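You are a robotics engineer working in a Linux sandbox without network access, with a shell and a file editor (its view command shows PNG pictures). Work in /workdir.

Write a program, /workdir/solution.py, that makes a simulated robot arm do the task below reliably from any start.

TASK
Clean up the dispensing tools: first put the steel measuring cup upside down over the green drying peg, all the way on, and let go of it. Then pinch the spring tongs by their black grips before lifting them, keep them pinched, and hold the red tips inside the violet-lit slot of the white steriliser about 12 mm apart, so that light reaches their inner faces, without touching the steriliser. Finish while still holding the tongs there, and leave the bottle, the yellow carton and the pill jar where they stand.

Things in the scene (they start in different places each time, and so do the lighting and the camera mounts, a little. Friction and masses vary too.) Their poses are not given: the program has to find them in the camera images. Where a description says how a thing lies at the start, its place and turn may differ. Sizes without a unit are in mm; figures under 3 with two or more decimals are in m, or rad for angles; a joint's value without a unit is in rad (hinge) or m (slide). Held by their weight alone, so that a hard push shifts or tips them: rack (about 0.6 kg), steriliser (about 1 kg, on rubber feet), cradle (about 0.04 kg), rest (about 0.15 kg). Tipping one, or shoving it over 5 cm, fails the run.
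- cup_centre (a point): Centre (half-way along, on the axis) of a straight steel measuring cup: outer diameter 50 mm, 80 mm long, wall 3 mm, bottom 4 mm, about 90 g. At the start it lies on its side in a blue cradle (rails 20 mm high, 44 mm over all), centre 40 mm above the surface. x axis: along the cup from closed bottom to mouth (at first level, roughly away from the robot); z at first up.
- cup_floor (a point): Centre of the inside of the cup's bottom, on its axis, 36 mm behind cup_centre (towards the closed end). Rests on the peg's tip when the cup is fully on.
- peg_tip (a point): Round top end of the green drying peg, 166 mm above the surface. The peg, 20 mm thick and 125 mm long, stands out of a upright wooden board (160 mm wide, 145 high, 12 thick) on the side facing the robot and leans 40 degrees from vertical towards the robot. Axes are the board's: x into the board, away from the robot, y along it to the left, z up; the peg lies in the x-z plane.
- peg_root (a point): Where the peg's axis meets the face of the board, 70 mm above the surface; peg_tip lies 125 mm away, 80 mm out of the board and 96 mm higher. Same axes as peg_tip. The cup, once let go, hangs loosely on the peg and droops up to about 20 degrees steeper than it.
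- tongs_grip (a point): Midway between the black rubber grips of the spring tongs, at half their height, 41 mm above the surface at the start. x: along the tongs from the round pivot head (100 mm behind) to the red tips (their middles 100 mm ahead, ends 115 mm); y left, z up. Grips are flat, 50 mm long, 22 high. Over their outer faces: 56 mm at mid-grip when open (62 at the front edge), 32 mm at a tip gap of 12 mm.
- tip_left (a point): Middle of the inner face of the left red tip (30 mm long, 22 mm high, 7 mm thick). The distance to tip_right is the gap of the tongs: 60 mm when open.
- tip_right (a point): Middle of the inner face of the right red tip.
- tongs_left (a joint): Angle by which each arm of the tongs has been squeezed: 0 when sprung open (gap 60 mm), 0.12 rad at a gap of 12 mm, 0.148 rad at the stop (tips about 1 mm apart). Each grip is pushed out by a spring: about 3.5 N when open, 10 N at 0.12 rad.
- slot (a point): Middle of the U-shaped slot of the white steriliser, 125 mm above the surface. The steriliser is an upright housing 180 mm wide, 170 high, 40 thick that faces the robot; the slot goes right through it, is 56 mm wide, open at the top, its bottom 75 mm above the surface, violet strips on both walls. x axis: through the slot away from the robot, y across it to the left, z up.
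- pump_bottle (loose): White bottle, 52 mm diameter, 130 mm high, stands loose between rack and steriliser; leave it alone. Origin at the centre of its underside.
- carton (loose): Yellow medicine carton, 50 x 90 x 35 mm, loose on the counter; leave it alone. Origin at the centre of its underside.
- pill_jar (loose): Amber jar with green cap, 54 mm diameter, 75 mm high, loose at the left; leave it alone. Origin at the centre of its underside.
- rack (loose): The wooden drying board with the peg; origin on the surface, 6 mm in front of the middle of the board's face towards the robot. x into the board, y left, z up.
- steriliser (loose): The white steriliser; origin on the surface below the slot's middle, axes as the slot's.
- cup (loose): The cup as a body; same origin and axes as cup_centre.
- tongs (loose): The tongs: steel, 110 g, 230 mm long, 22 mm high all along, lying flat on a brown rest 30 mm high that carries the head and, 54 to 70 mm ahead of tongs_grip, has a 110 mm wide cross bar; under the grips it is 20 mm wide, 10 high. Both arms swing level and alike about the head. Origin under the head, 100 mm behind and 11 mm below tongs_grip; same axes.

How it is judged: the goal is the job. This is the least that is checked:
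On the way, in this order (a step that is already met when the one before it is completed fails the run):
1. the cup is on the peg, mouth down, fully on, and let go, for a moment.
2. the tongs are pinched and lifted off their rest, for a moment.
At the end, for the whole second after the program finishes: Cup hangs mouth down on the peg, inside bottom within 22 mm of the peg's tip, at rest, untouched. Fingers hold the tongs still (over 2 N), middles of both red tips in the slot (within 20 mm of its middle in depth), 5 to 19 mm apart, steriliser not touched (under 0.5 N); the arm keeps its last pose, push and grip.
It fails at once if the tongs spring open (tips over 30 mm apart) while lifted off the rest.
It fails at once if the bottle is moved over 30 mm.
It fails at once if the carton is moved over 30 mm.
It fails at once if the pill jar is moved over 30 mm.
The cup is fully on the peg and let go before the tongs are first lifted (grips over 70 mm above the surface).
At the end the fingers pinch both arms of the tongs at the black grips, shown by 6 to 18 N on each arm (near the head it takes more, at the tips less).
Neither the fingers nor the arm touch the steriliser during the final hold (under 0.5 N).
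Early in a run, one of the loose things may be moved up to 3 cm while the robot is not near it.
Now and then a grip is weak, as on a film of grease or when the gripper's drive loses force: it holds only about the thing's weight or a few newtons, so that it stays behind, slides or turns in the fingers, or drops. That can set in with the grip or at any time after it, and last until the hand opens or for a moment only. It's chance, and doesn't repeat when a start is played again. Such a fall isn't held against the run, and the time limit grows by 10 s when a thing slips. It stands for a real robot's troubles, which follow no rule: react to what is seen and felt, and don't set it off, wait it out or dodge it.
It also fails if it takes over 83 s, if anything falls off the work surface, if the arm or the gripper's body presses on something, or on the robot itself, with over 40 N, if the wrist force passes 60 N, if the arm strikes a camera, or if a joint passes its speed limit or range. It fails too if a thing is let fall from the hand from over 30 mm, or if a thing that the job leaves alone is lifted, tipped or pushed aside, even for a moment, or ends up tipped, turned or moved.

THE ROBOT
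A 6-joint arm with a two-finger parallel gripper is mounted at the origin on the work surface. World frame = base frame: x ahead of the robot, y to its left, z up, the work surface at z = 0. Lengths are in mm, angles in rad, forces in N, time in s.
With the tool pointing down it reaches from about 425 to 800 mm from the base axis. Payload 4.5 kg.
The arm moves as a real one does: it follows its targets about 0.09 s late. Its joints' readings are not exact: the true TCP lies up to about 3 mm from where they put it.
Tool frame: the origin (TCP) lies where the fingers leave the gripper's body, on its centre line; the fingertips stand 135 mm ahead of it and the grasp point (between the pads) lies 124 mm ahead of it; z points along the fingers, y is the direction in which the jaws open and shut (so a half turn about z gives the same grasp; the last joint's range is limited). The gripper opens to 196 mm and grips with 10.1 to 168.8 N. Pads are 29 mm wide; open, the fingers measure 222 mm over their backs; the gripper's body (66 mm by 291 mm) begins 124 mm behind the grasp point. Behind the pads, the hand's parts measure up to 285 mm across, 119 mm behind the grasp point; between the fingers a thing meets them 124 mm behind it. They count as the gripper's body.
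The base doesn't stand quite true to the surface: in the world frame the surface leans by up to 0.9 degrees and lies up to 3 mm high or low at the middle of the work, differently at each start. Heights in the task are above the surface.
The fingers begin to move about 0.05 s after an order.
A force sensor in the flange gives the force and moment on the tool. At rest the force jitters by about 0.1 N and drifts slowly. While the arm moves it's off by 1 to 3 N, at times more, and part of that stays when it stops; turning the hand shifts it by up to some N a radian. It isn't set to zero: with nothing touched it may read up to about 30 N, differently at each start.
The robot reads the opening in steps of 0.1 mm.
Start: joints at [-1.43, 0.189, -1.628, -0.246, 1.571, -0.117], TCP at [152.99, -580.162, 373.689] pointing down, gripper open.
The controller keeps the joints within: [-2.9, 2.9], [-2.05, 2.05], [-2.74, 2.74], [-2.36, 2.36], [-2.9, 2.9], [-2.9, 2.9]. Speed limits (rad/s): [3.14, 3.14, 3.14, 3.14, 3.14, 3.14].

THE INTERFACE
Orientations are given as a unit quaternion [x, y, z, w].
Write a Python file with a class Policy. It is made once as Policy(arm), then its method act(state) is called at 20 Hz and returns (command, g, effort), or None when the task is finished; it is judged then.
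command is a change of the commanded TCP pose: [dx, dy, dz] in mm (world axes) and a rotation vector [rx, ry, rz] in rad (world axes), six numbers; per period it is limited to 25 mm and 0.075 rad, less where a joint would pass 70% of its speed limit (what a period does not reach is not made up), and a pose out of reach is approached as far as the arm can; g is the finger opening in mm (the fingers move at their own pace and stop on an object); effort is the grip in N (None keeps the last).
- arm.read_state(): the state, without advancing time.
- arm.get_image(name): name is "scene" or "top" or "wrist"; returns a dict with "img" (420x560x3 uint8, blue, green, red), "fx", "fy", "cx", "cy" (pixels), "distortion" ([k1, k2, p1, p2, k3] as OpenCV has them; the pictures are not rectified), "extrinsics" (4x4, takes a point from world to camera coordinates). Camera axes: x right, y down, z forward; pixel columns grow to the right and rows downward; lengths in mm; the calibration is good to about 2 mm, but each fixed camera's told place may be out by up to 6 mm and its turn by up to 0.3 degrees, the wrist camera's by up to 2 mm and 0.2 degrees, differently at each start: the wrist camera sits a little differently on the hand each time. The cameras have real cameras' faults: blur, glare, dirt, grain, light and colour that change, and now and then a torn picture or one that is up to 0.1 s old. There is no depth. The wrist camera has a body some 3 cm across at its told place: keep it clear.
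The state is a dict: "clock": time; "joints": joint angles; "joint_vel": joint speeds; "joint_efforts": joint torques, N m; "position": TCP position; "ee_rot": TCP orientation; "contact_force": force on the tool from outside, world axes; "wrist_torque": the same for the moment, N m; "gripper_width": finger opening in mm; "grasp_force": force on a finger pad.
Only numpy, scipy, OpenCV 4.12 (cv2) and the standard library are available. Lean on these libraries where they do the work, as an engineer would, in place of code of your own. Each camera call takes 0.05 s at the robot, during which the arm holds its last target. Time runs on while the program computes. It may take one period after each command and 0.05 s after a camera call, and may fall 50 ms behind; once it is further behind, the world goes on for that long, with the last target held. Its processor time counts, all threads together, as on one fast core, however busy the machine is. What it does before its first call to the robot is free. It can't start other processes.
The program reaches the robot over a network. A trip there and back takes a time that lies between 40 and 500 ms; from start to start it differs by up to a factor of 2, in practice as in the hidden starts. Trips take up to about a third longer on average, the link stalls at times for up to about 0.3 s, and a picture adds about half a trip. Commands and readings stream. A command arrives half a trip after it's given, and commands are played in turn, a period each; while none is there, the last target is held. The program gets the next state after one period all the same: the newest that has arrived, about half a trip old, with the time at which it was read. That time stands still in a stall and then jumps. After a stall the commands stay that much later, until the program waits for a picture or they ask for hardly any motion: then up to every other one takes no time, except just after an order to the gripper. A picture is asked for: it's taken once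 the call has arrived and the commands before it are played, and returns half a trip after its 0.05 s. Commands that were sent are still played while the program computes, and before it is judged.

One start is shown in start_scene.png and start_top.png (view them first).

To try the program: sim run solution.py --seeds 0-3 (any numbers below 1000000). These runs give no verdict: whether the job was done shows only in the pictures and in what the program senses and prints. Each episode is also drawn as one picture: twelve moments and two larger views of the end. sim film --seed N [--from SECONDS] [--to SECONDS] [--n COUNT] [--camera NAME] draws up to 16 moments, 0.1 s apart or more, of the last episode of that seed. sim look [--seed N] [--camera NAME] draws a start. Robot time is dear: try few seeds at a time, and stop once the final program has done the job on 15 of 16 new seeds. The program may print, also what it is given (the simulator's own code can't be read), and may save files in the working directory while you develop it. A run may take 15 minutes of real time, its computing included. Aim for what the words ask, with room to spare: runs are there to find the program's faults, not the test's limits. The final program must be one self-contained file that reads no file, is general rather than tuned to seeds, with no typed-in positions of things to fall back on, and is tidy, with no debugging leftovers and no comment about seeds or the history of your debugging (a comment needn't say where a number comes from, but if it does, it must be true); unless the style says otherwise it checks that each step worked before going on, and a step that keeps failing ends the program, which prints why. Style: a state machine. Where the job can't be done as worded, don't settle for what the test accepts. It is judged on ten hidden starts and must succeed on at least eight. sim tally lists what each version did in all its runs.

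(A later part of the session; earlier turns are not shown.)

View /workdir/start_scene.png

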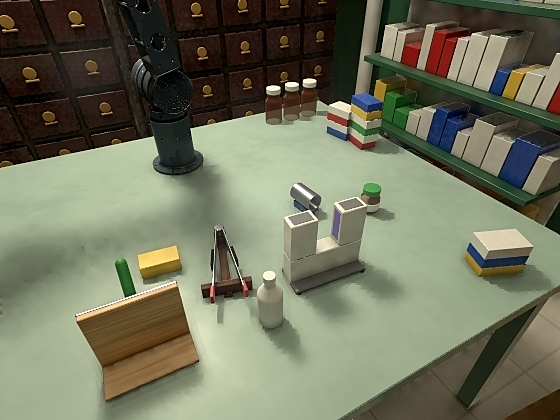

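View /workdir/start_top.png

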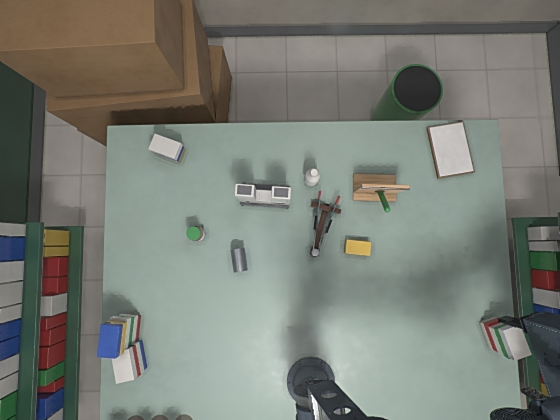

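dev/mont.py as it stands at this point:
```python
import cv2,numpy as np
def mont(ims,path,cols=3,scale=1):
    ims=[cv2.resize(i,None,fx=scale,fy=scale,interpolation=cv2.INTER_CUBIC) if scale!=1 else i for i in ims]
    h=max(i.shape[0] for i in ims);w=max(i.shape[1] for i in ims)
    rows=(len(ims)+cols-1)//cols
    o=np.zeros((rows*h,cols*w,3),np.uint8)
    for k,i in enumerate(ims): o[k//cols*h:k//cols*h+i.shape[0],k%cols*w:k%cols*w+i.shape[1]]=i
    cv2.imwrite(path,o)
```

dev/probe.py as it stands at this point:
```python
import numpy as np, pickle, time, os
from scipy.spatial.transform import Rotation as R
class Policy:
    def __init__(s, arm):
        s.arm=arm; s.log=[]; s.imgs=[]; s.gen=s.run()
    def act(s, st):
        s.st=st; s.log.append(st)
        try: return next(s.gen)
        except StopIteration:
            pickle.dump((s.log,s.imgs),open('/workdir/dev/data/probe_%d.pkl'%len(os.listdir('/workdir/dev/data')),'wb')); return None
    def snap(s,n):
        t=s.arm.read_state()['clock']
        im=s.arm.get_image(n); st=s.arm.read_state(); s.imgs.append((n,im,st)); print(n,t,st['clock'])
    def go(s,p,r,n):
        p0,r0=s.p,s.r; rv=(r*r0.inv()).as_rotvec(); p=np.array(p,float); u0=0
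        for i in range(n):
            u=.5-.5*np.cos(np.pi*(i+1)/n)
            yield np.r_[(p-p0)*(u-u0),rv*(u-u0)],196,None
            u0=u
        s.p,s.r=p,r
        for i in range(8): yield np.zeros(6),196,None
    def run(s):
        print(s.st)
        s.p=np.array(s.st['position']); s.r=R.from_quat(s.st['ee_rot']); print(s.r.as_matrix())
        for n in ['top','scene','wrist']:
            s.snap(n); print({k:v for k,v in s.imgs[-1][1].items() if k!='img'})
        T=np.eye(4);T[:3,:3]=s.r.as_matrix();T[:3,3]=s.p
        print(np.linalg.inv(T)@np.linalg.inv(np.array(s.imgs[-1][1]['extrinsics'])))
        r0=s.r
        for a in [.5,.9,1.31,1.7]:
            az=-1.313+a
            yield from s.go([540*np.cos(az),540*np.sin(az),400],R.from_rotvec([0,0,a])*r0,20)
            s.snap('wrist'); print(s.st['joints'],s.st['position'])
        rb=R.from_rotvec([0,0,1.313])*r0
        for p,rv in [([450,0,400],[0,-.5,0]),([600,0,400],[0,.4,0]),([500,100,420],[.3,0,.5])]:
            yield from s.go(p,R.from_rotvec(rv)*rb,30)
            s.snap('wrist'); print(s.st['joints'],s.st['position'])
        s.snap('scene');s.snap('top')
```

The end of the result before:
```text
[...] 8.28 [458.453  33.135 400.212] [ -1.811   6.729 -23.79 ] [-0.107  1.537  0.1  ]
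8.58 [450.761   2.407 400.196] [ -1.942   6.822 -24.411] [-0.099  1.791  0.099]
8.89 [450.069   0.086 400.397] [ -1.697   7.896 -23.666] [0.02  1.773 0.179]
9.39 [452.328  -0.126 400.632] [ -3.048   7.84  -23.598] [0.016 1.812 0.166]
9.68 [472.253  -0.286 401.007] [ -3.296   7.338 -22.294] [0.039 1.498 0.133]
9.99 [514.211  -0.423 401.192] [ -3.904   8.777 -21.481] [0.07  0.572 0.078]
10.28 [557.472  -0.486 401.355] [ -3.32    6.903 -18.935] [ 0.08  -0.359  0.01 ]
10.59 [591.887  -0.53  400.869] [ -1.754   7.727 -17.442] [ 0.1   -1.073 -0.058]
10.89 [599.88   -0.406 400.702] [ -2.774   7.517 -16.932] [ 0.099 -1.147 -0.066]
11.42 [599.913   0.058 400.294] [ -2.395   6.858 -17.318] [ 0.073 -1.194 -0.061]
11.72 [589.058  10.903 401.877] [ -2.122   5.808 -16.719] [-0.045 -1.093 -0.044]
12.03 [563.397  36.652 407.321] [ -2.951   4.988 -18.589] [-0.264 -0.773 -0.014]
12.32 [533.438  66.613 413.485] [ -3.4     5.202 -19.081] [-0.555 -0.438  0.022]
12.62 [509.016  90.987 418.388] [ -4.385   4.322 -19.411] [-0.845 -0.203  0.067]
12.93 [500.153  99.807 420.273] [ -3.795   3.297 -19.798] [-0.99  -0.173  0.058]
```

```bash
cd /workdir; cat > dev/still.py <<'E'
import pickle, os
class Policy:
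    def __init__(s, arm): s.arm=arm
    def act(s, st):
        imgs=[(n,s.arm.get_image(n),st) for n in ['top','scene','wrist']]
        k=len([f for f in os.listdir('/workdir/dev/data') if f.startswith('still')])
        import time; name='still_%02d_%d'%(k,int(abs(st['contact_force'][0])*1000))
        print(name, s.arm.read_state()['clock'])
        pickle.dump(imgs,open('/workdir/dev/data/%s.pkl'%name,'wb')); return None
E
sim run dev/still.py --seeds 1-12 | grep -E "still|ran"; cd dev; python3 -c "
import pickle,glob;from mont import *
D=[pickle.load(open(f,'rb')) for f in sorted(glob.glob('data/still*'))]
mont([d[0][1]['img'][120:300,160:440] for d in D],'m.png',3,2);mont([d[2][1]['img'] for d in D]+[d[1][1]['img'] for d in D],'m2.png',6,.6)"
```

View /workdir/dev/m.png

View /workdir/dev/m2.png

```text
seed 1: ran (1.95 s)
    still_00_1790 0.5917
seed 2: ran (2.09 s)
    still_01_469 0.7083
seed 3: ran (2.15 s)
    still_03_5688 0.7667
seed 4: ran (2.27 s)
    still_02_14177 0.875
seed 5: ran (2.1 s)
    still_04_2752 0.7333
seed 6: ran (2.2 s)
    still_05_6283 0.8167
seed 7: ran (2.23 s)
    still_06_3370 0.85
seed 8: ran (2.13 s)
    still_07_250 0.7583
seed 9: ran (2.03 s)
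    still_08_6267 0.6667
seed 10: ran (2.18 s)
    still_09_4053 0.7917
seed 11: ran (2.14 s)
    still_10_9414 0.775
seed 12: ran (2.05 s)
    still_11_4948 0.6833
```

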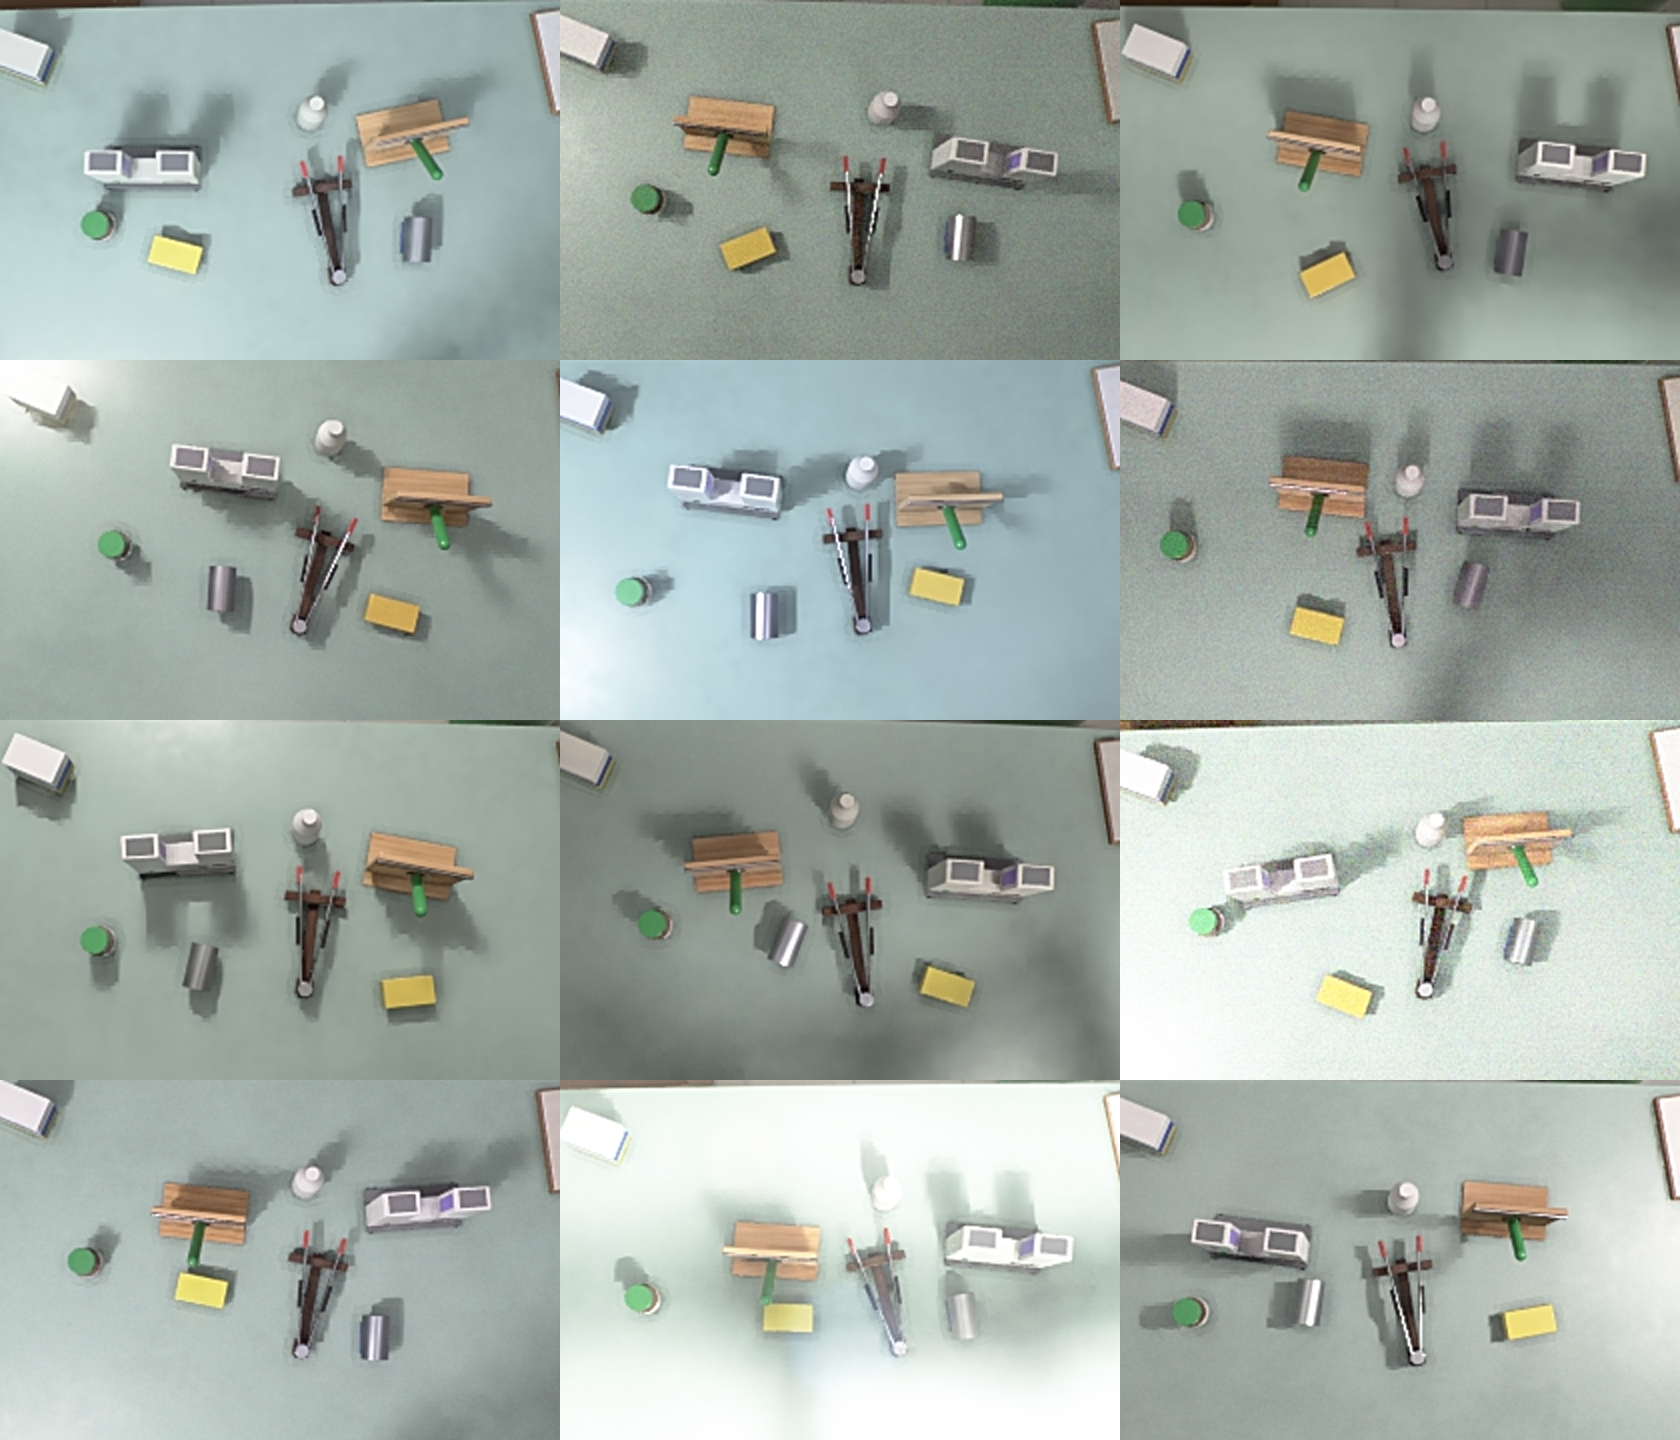

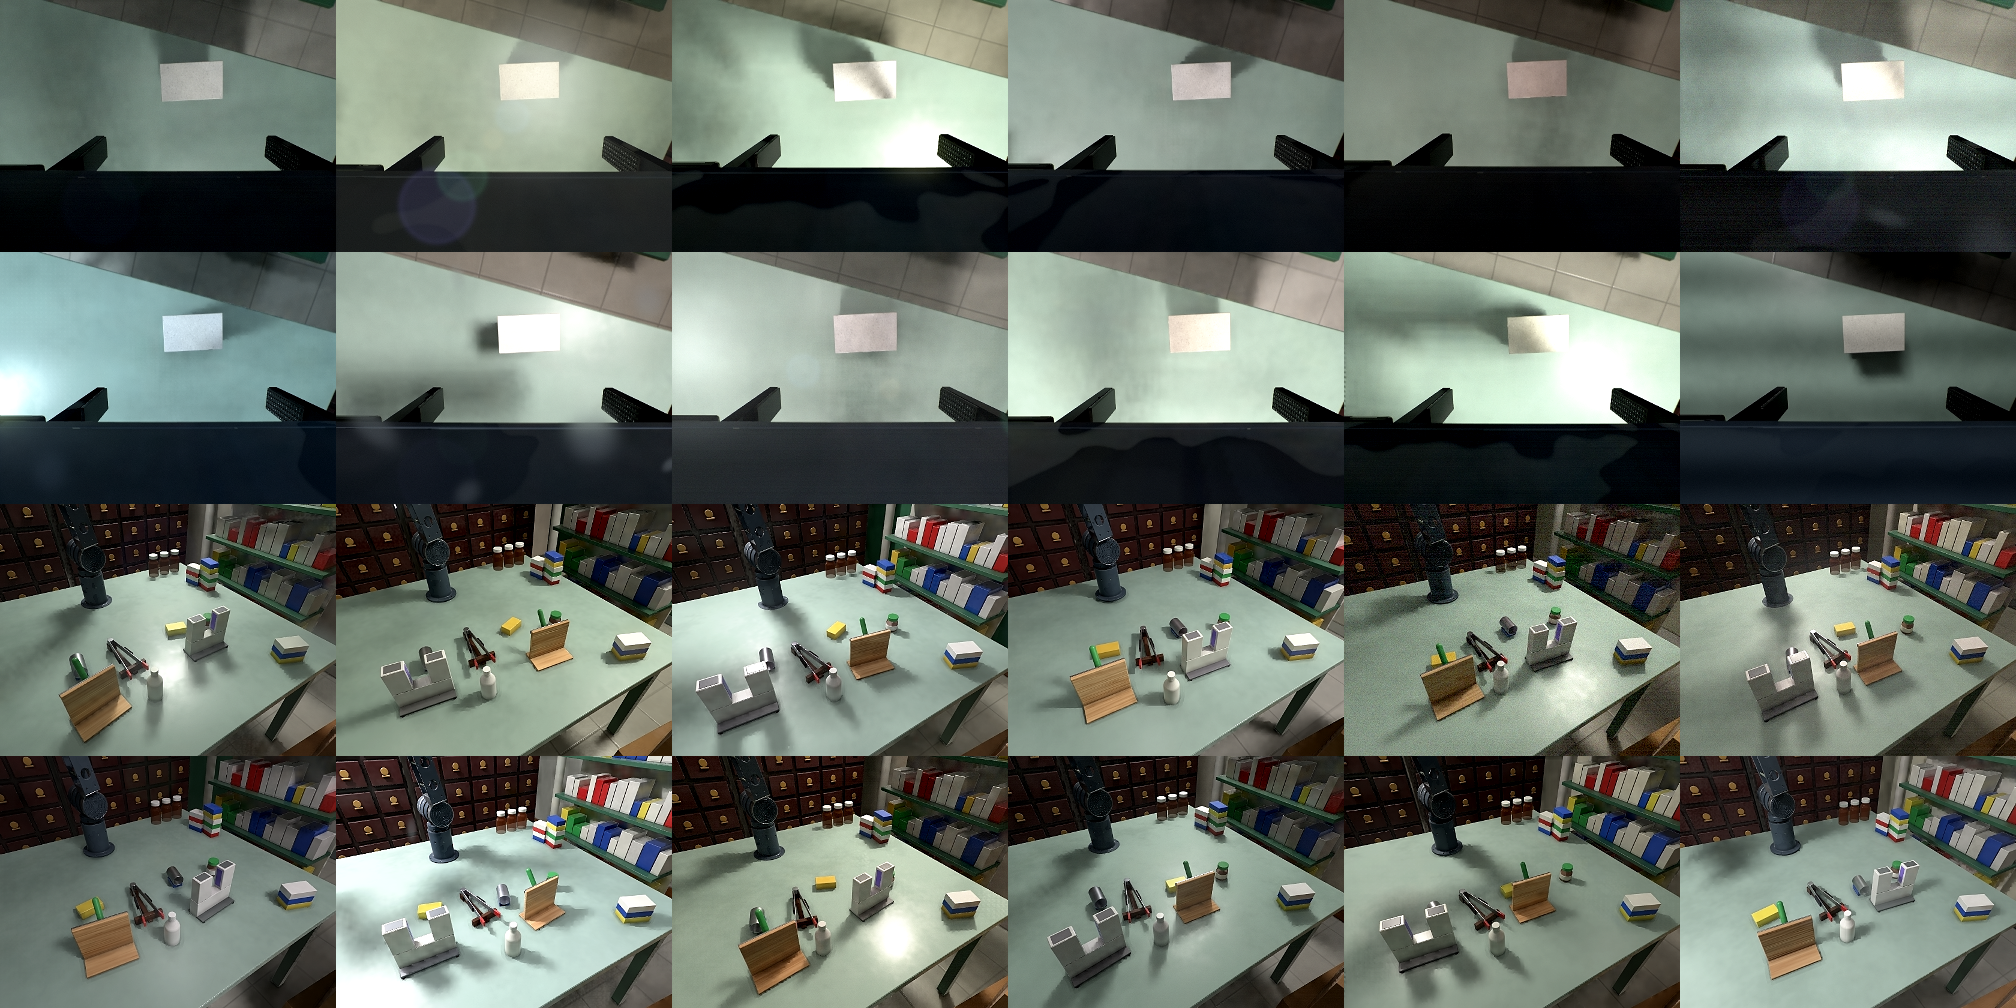

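```bash
cd /workdir; python3 - <<'E'
s=open('dev/probe.py').read()
s=s[:s.index("    def run(s):")]+'''    def run(s):
        s.p=np.array(s.st['position']); s.r=R.from_quat(s.st['ee_rot'])
        s.snap('top');s.snap('scene')
        rb=R.from_quat([1,0,0,0])
        for p,rv,n in [([500,-230,345],[0,0,0],30),([640,-230,345],[0,.5,0],18),([470,-20,340],[0,0,0],22),([470,-20,280],[0,0,0],10),([430,150,340],[0,0,0],18),([560,220,345],[0,0,0],14),([470,200,380],[0,-.45,0],18)]:
            yield from s.go(p,R.from_rotvec(rv)*rb,n)
            s.snap('wrist')
'''
open('dev/probe2.py','w').write(s)
E
sim run dev/probe2.py --seeds 7 | head -3; cd dev; ls data; python3 -c "
import pickle,glob;from mont import *
l,i=pickle.load(open('data/probe_13.pkl','rb'));mont([x[1]['img'][:290] for x in i[2:]]+[i[1][1]['img'][130:]],'m.png',2,1.8)"
```

View /workdir/dev/m.png

```text
seed 7: ran (13.69 s)
  peaks (forces smoothed over 0.04 s; joint_speed as a share of its limit): {'wrist_N': 9.92, 'joint_speed': 0.69}
  printed:
probe_0.pkl
probe_13.pkl
still_00_1790.pkl
still_01_469.pkl
still_02_14177.pkl
still_03_5688.pkl
still_04_2752.pkl
still_05_6283.pkl
still_06_3370.pkl
still_07_250.pkl
still_08_6267.pkl
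still_09_4053.pkl
still_10_9414.pkl
still_11_4948.pkl
```

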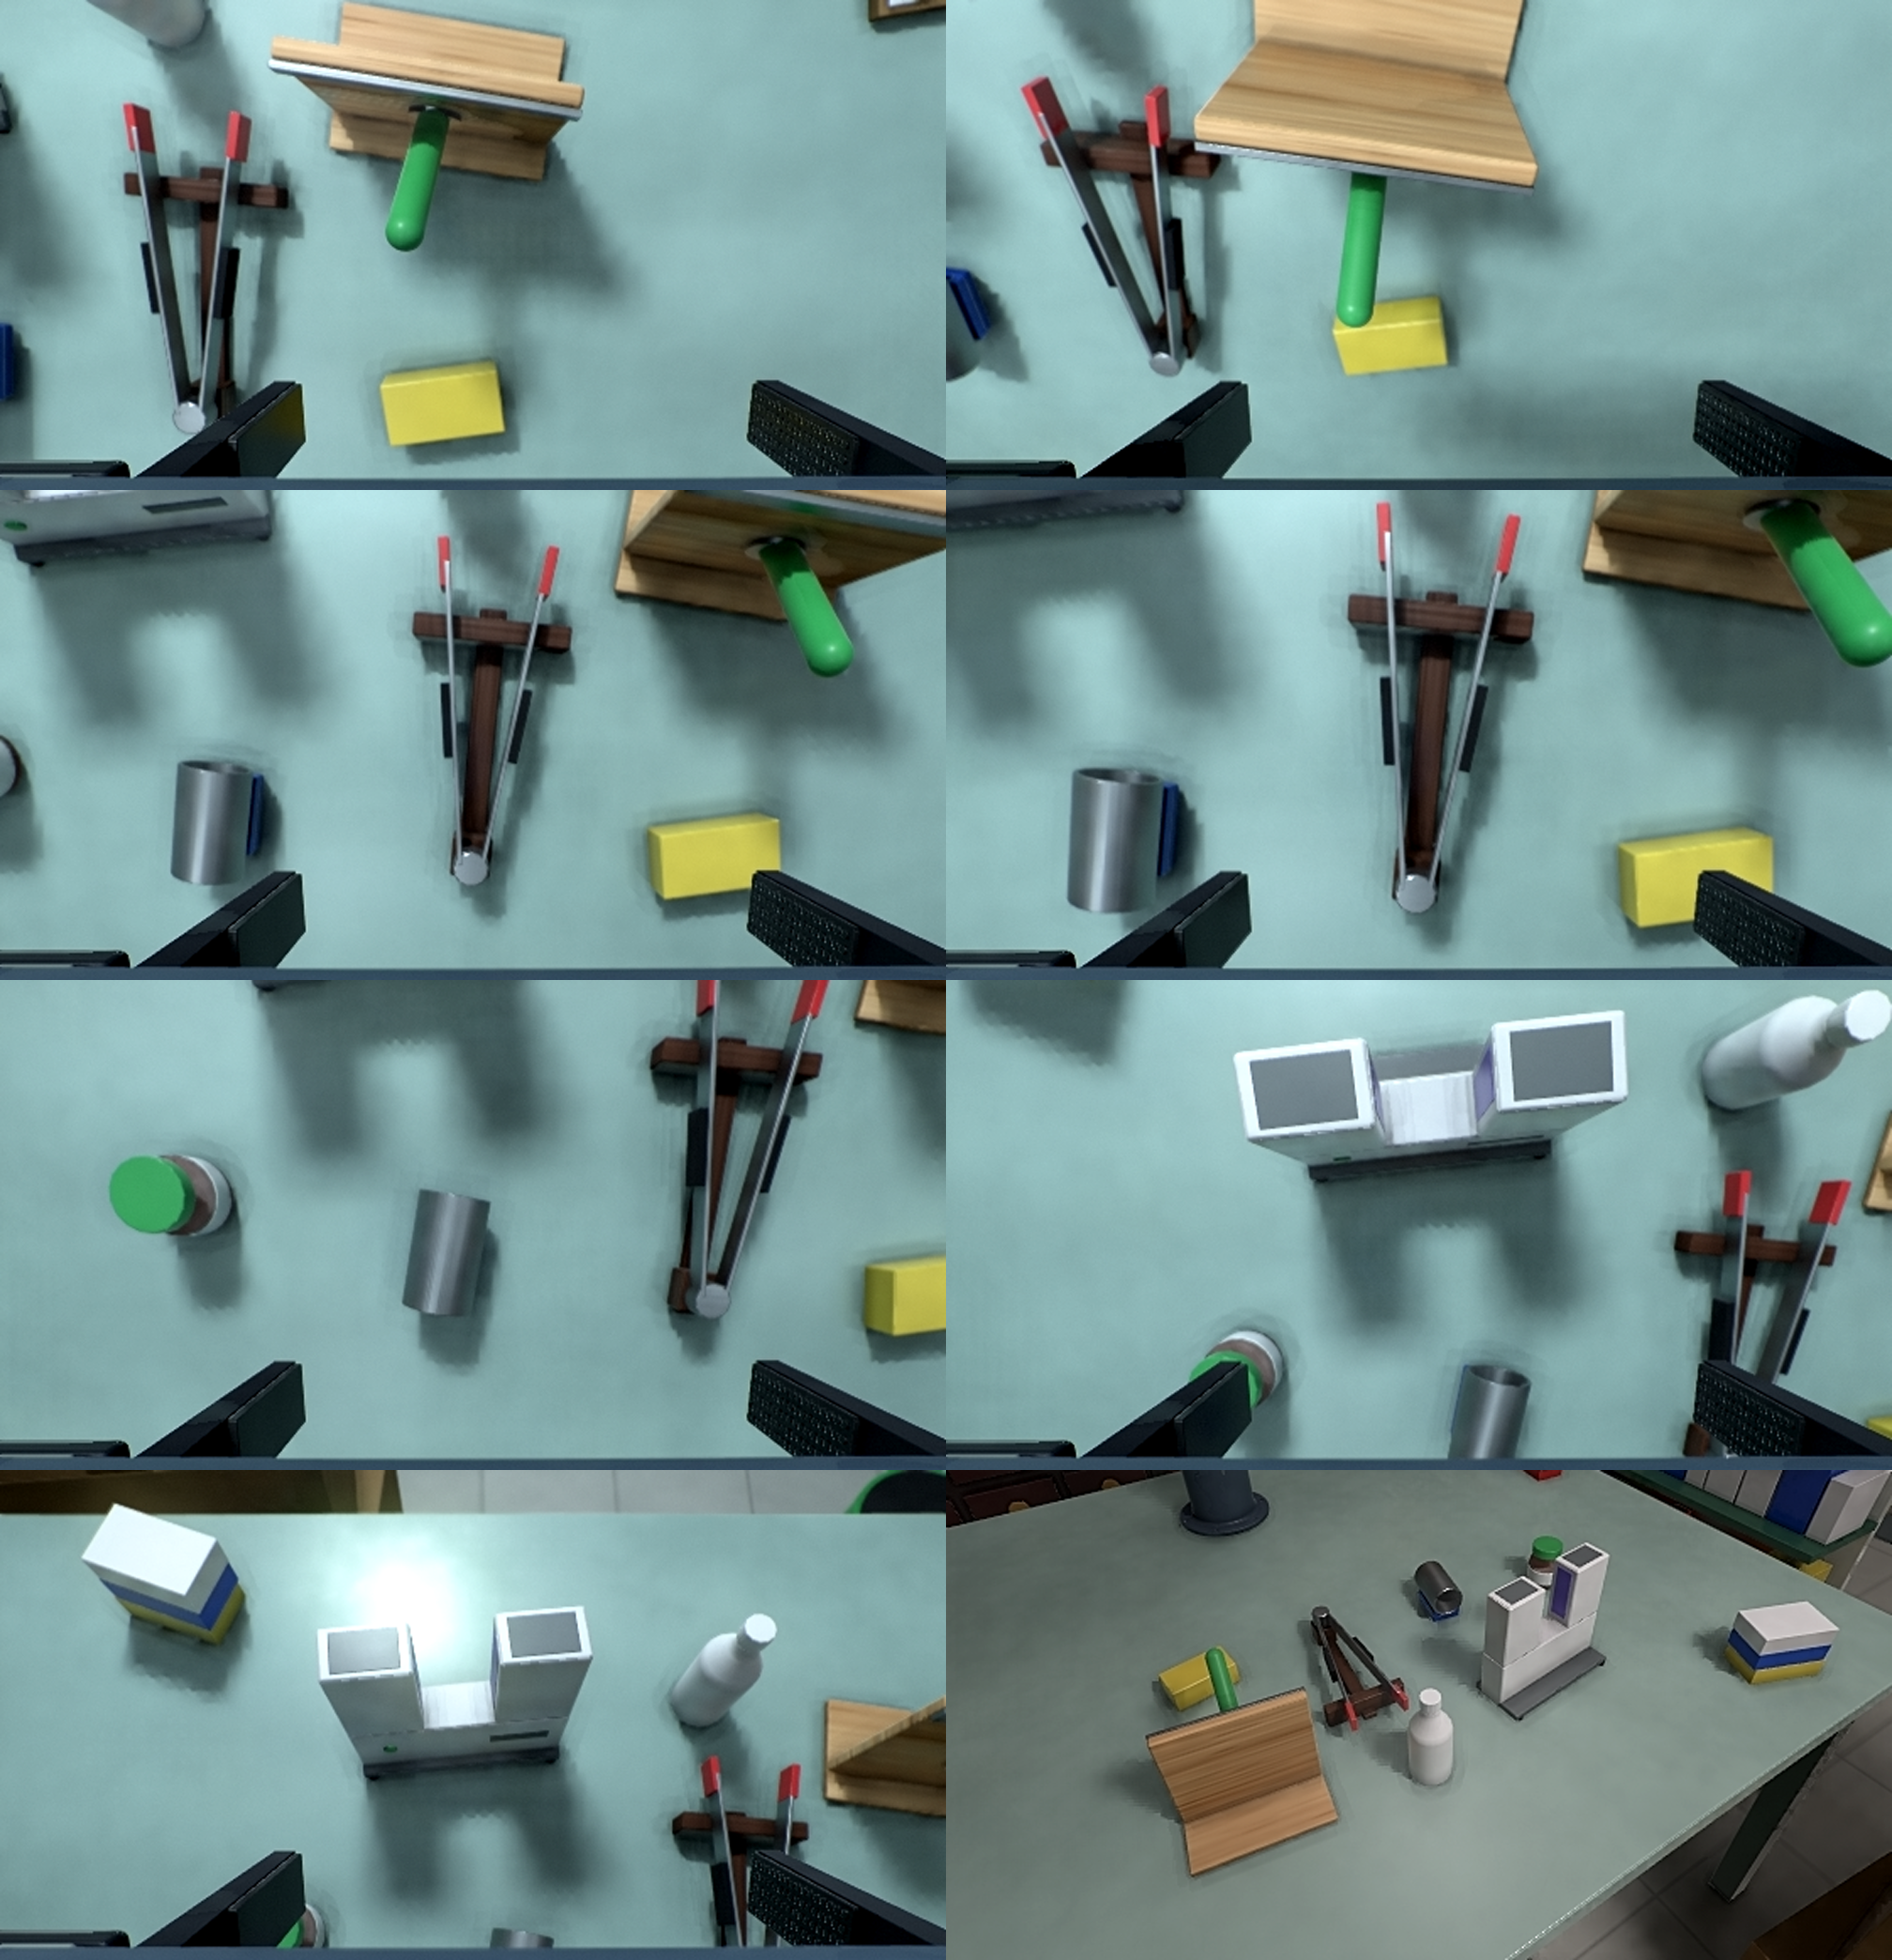

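```bash
cd /workdir/dev; cat > meas.py <<'E'
import pickle,numpy as np,cv2
from mont import *
l,I=pickle.load(open('data/probe_13.pkl','rb'))
def rect(im,c,z,yaw,h=130,s=2.5):
    g=(np.arange(int(2*h*s))/s-h);Y,X=np.meshgrid(-g,-g)
    cs,sn=np.cos(yaw),np.sin(yaw)
    P=np.stack([c[0]+cs*X-sn*Y,c[1]+sn*X+cs*Y,z+0*X],-1).reshape(-1,3)
    E=np.array(im['extrinsics']);K=np.array([[im['fx'],0,im['cx']],[0,im['fy'],im['cy']],[0,0,1]])
    uv=cv2.projectPoints(P,cv2.Rodrigues(E[:3,:3])[0],E[:3,3],K,np.array(im['distortion']))[0].reshape(len(g),len(g),2).astype(np.float32)
    o=cv2.remap(im['img'],uv,None,cv2.INTER_CUBIC)
    for k in range(-120,121,20):
        p=int((h-k)*s)
        for q in range(-120,121,20): cv2.circle(o,(p,int((h-q)*s)),1,(0,255,255),-1)
        cv2.putText(o,str(k),(p-10,10),0,.3,(0,0,255));cv2.putText(o,str(k),(0,p+3),0,.3,(0,0,255))
    return o
mont([rect(I[5][1],(500,-15),52,-.1),rect(I[5][1],(500,-15),30,-.1),rect(I[7][1],(650,200),170,.1),rect(I[2][1],(630,-205),145,-.16),rect(I[2][1],(630,-205),8,-.16),rect(I[7][1],(650,200),12,.1)],'m.png',3)
E
python3 meas.py
```

View /workdir/dev/m.png

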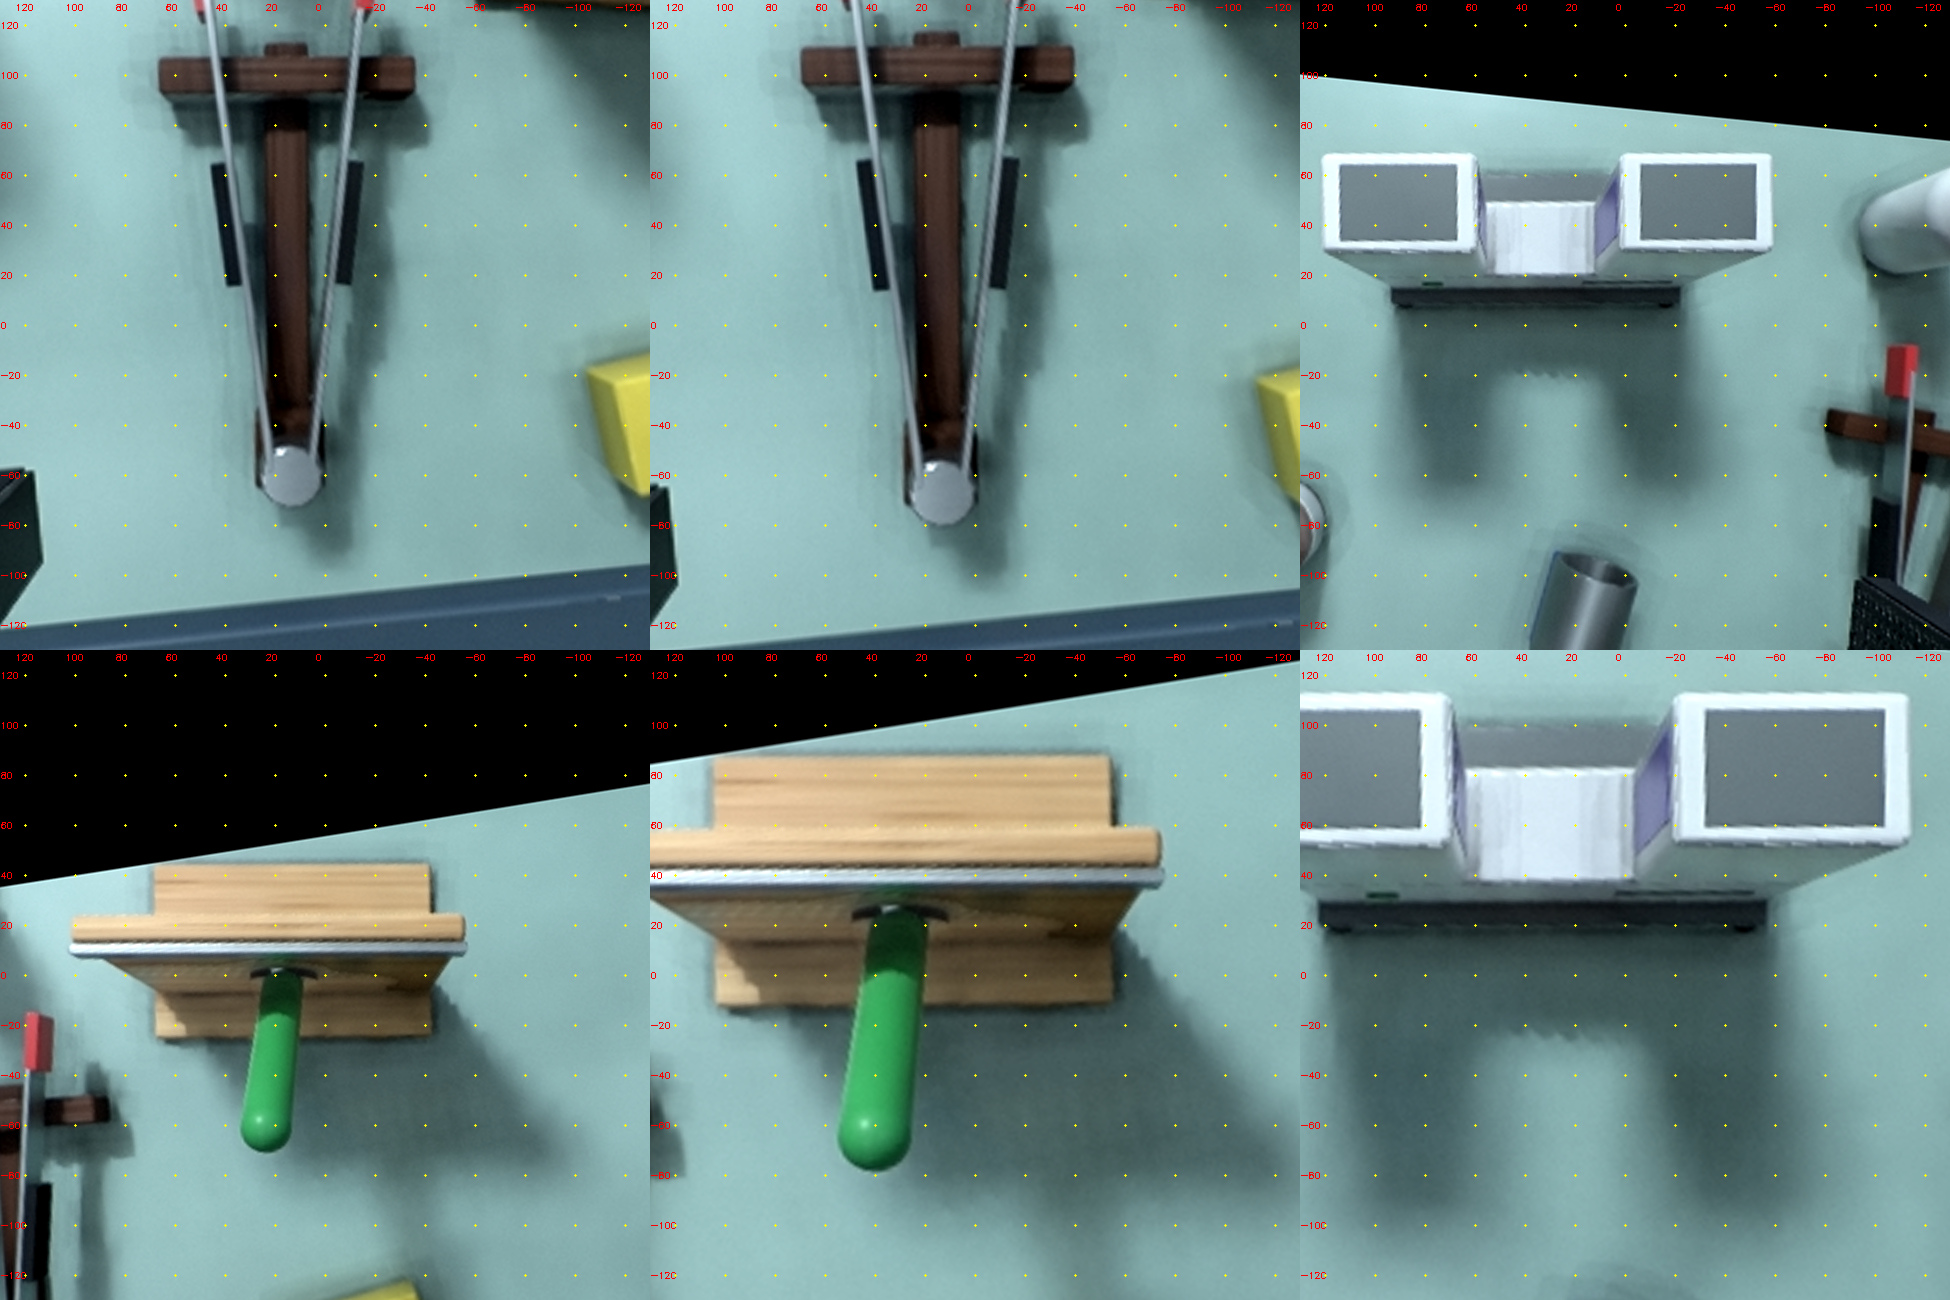

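```bash
cd /workdir/dev; cat > p1_geom.py <<'E'
"""Hang the measuring cup on the drying peg, then hold the pinched tongs in the steriliser's slot.

Things are found by matching the outlines of small 3D models to colour edges: coarsely in the top
camera, then precisely in the wrist camera just before they are needed.  Grasps are chosen for joint
range and for clearance of the wide hand.  Policy is the state machine that runs the job.

Lengths are in mm, angles in rad, forces in N.  Poses are 4x4 matrices.
"""
from collections import Counter, namedtuple
from itertools import product

import cv2
import numpy as np
from scipy.spatial.transform import Rotation

cv2.setNumThreads(1)
inv = np.linalg.inv


# ---------------------------------------------------------------- poses and kinematics

def pose(x=0.0, y=0.0, z=0.0, rx=0.0, ry=0.0, rz=0.0):
    """A shift and a rotation vector as a pose."""
    T = np.eye(4)
    T[:3, :3] = cv2.Rodrigues(np.array([rx, ry, rz], float))[0]
    T[:3, 3] = x, y, z
    return T


def apply(T, points):
    return np.asarray(points, float) @ T[:3, :3].T + T[:3, 3]


def heading(T):
    return np.arctan2(T[1, 0], T[0, 0])


def difference(A, B):
    """Shift and rotation vector, in world axes, that take pose A to pose B."""
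    return np.r_[B[:3, 3] - A[:3, 3], Rotation.from_matrix(B[:3, :3] @ A[:3, :3].T).as_rotvec()]


def blend(A, B, share):
    step = difference(A, B) * share
    T = pose(0, 0, 0, *step[3:]) @ A
    T[:3, 3] = A[:3, 3] + step[:3]
    return T


def tool_pose(state):
    T = np.eye(4)
    T[:3, :3] = Rotation.from_quat(state["ee_rot"]).as_matrix()
    T[:3, 3] = state["position"]
    return T


# Link lengths, fitted to the arm's joint and pose readings.
SHOULDER_HEIGHT, UPPER_ARM, FOREARM, WRIST_LINK, WRIST_OFFSET, TOOL_LENGTH = 264.4, 373.9, 310.6, 224.0, 70.06, 182.6
JOINT_RANGE = np.array([2.9, 2.05, 2.74, 2.36, 2.9, 2.9])
DOWN = pose(rx=np.pi)
GRASP_DEPTH = 124.0


def forward(q):
    return (pose(z=SHOULDER_HEIGHT, rz=q[0]) @ pose(ry=q[1]) @ pose(z=UPPER_ARM, ry=-q[2])
            @ pose(z=FOREARM, ry=q[3]) @ pose(y=WRIST_OFFSET, z=WRIST_LINK, rz=q[4] - np.pi / 2)
            @ pose(ry=np.pi / 2) @ pose(z=TOOL_LENGTH, rz=q[5]))


def inverse(T):
    """Joints for a tool pose, elbow up as at the start; None if it is out of reach."""
    axis = T[:3, 2]
    wrist = T[:3, 3] - TOOL_LENGTH * axis
    radius = np.hypot(wrist[0], wrist[1])
    if radius < 2 * WRIST_OFFSET:
        return None
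    q0 = np.arctan2(wrist[1], wrist[0]) - np.arcsin(WRIST_OFFSET / radius)
    out, side = np.array([np.cos(q0), np.sin(q0), 0]), np.array([-np.sin(q0), np.cos(q0), 0])
    pitch = np.pi / 2 + np.arctan2(-axis @ out, -axis[2])
    link = np.sin(pitch) * out + [0, 0, np.cos(pitch)]
    end = wrist - WRIST_LINK * link
    u, v = end @ out, end[2] - SHOULDER_HEIGHT
    bend = (u * u + v * v - UPPER_ARM ** 2 - FOREARM ** 2) / (2 * UPPER_ARM * FOREARM)
    if abs(bend) > 1:
        return None
    elbow = np.arccos(bend)
    q1 = np.arctan2(u, v) - np.arctan2(FOREARM * np.sin(elbow), UPPER_ARM + FOREARM * bend)
    q5 = np.arctan2(-link @ T[:3, 1], link @ T[:3, 0])
    return np.array([q0, q1, -elbow, pitch - q1 - elbow, np.pi / 2 + np.arcsin(axis @ side), q5])


def joint_margin(T):
    """How far a tool pose is from the nearest joint limit, straight elbow or aligned wrist."""
    q = inverse(T)
    if q is None:
        return -1.0
    return min((JOINT_RANGE - np.abs(q)).min(), -q[2] - 0.3, np.sin(q[4]) - 0.3)

E
cat > t_ik.py <<'E'
from p1_geom import *
import pickle
l,I=pickle.load(open('data/probe_0.pkl','rb'))
for sg in (1,):
  e=[difference(forward(s['joints']),tool_pose(s)) for s in l]; print(np.abs(e).max(0))
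  print(forward(l[0]['joints']).round(2),tool_pose(l[0]).round(2))
print(np.abs([inverse(tool_pose(s))-s['joints'] for s in l]).max(0))
E
python3 t_ik.py
```

```text
[0.52246036 0.46368932 0.47923908 1.50619721 0.8892482  3.14159265]
[[-2.5000e-01  9.7000e-01 -0.0000e+00  1.5292e+02]
 [ 9.7000e-01  2.5000e-01  0.0000e+00 -5.7968e+02]
 [ 0.0000e+00  0.0000e+00 -1.0000e+00  3.7304e+02]
 [ 0.0000e+00  0.0000e+00  0.0000e+00  1.0000e+00]] [[ 2.5000e-01 -9.7000e-01 -0.0000e+00  1.5298e+02]
 [-9.7000e-01 -2.5000e-01  0.0000e+00 -5.8014e+02]
 [-0.0000e+00 -0.0000e+00 -1.0000e+00  3.7332e+02]
 [ 0.0000e+00  0.0000e+00  0.0000e+00  1.0000e+00]]
[1.20436431e-04 1.69737360e-03 2.74675758e-03 1.88337938e-03
 2.70838003e-05 1.24948676e-04]
```

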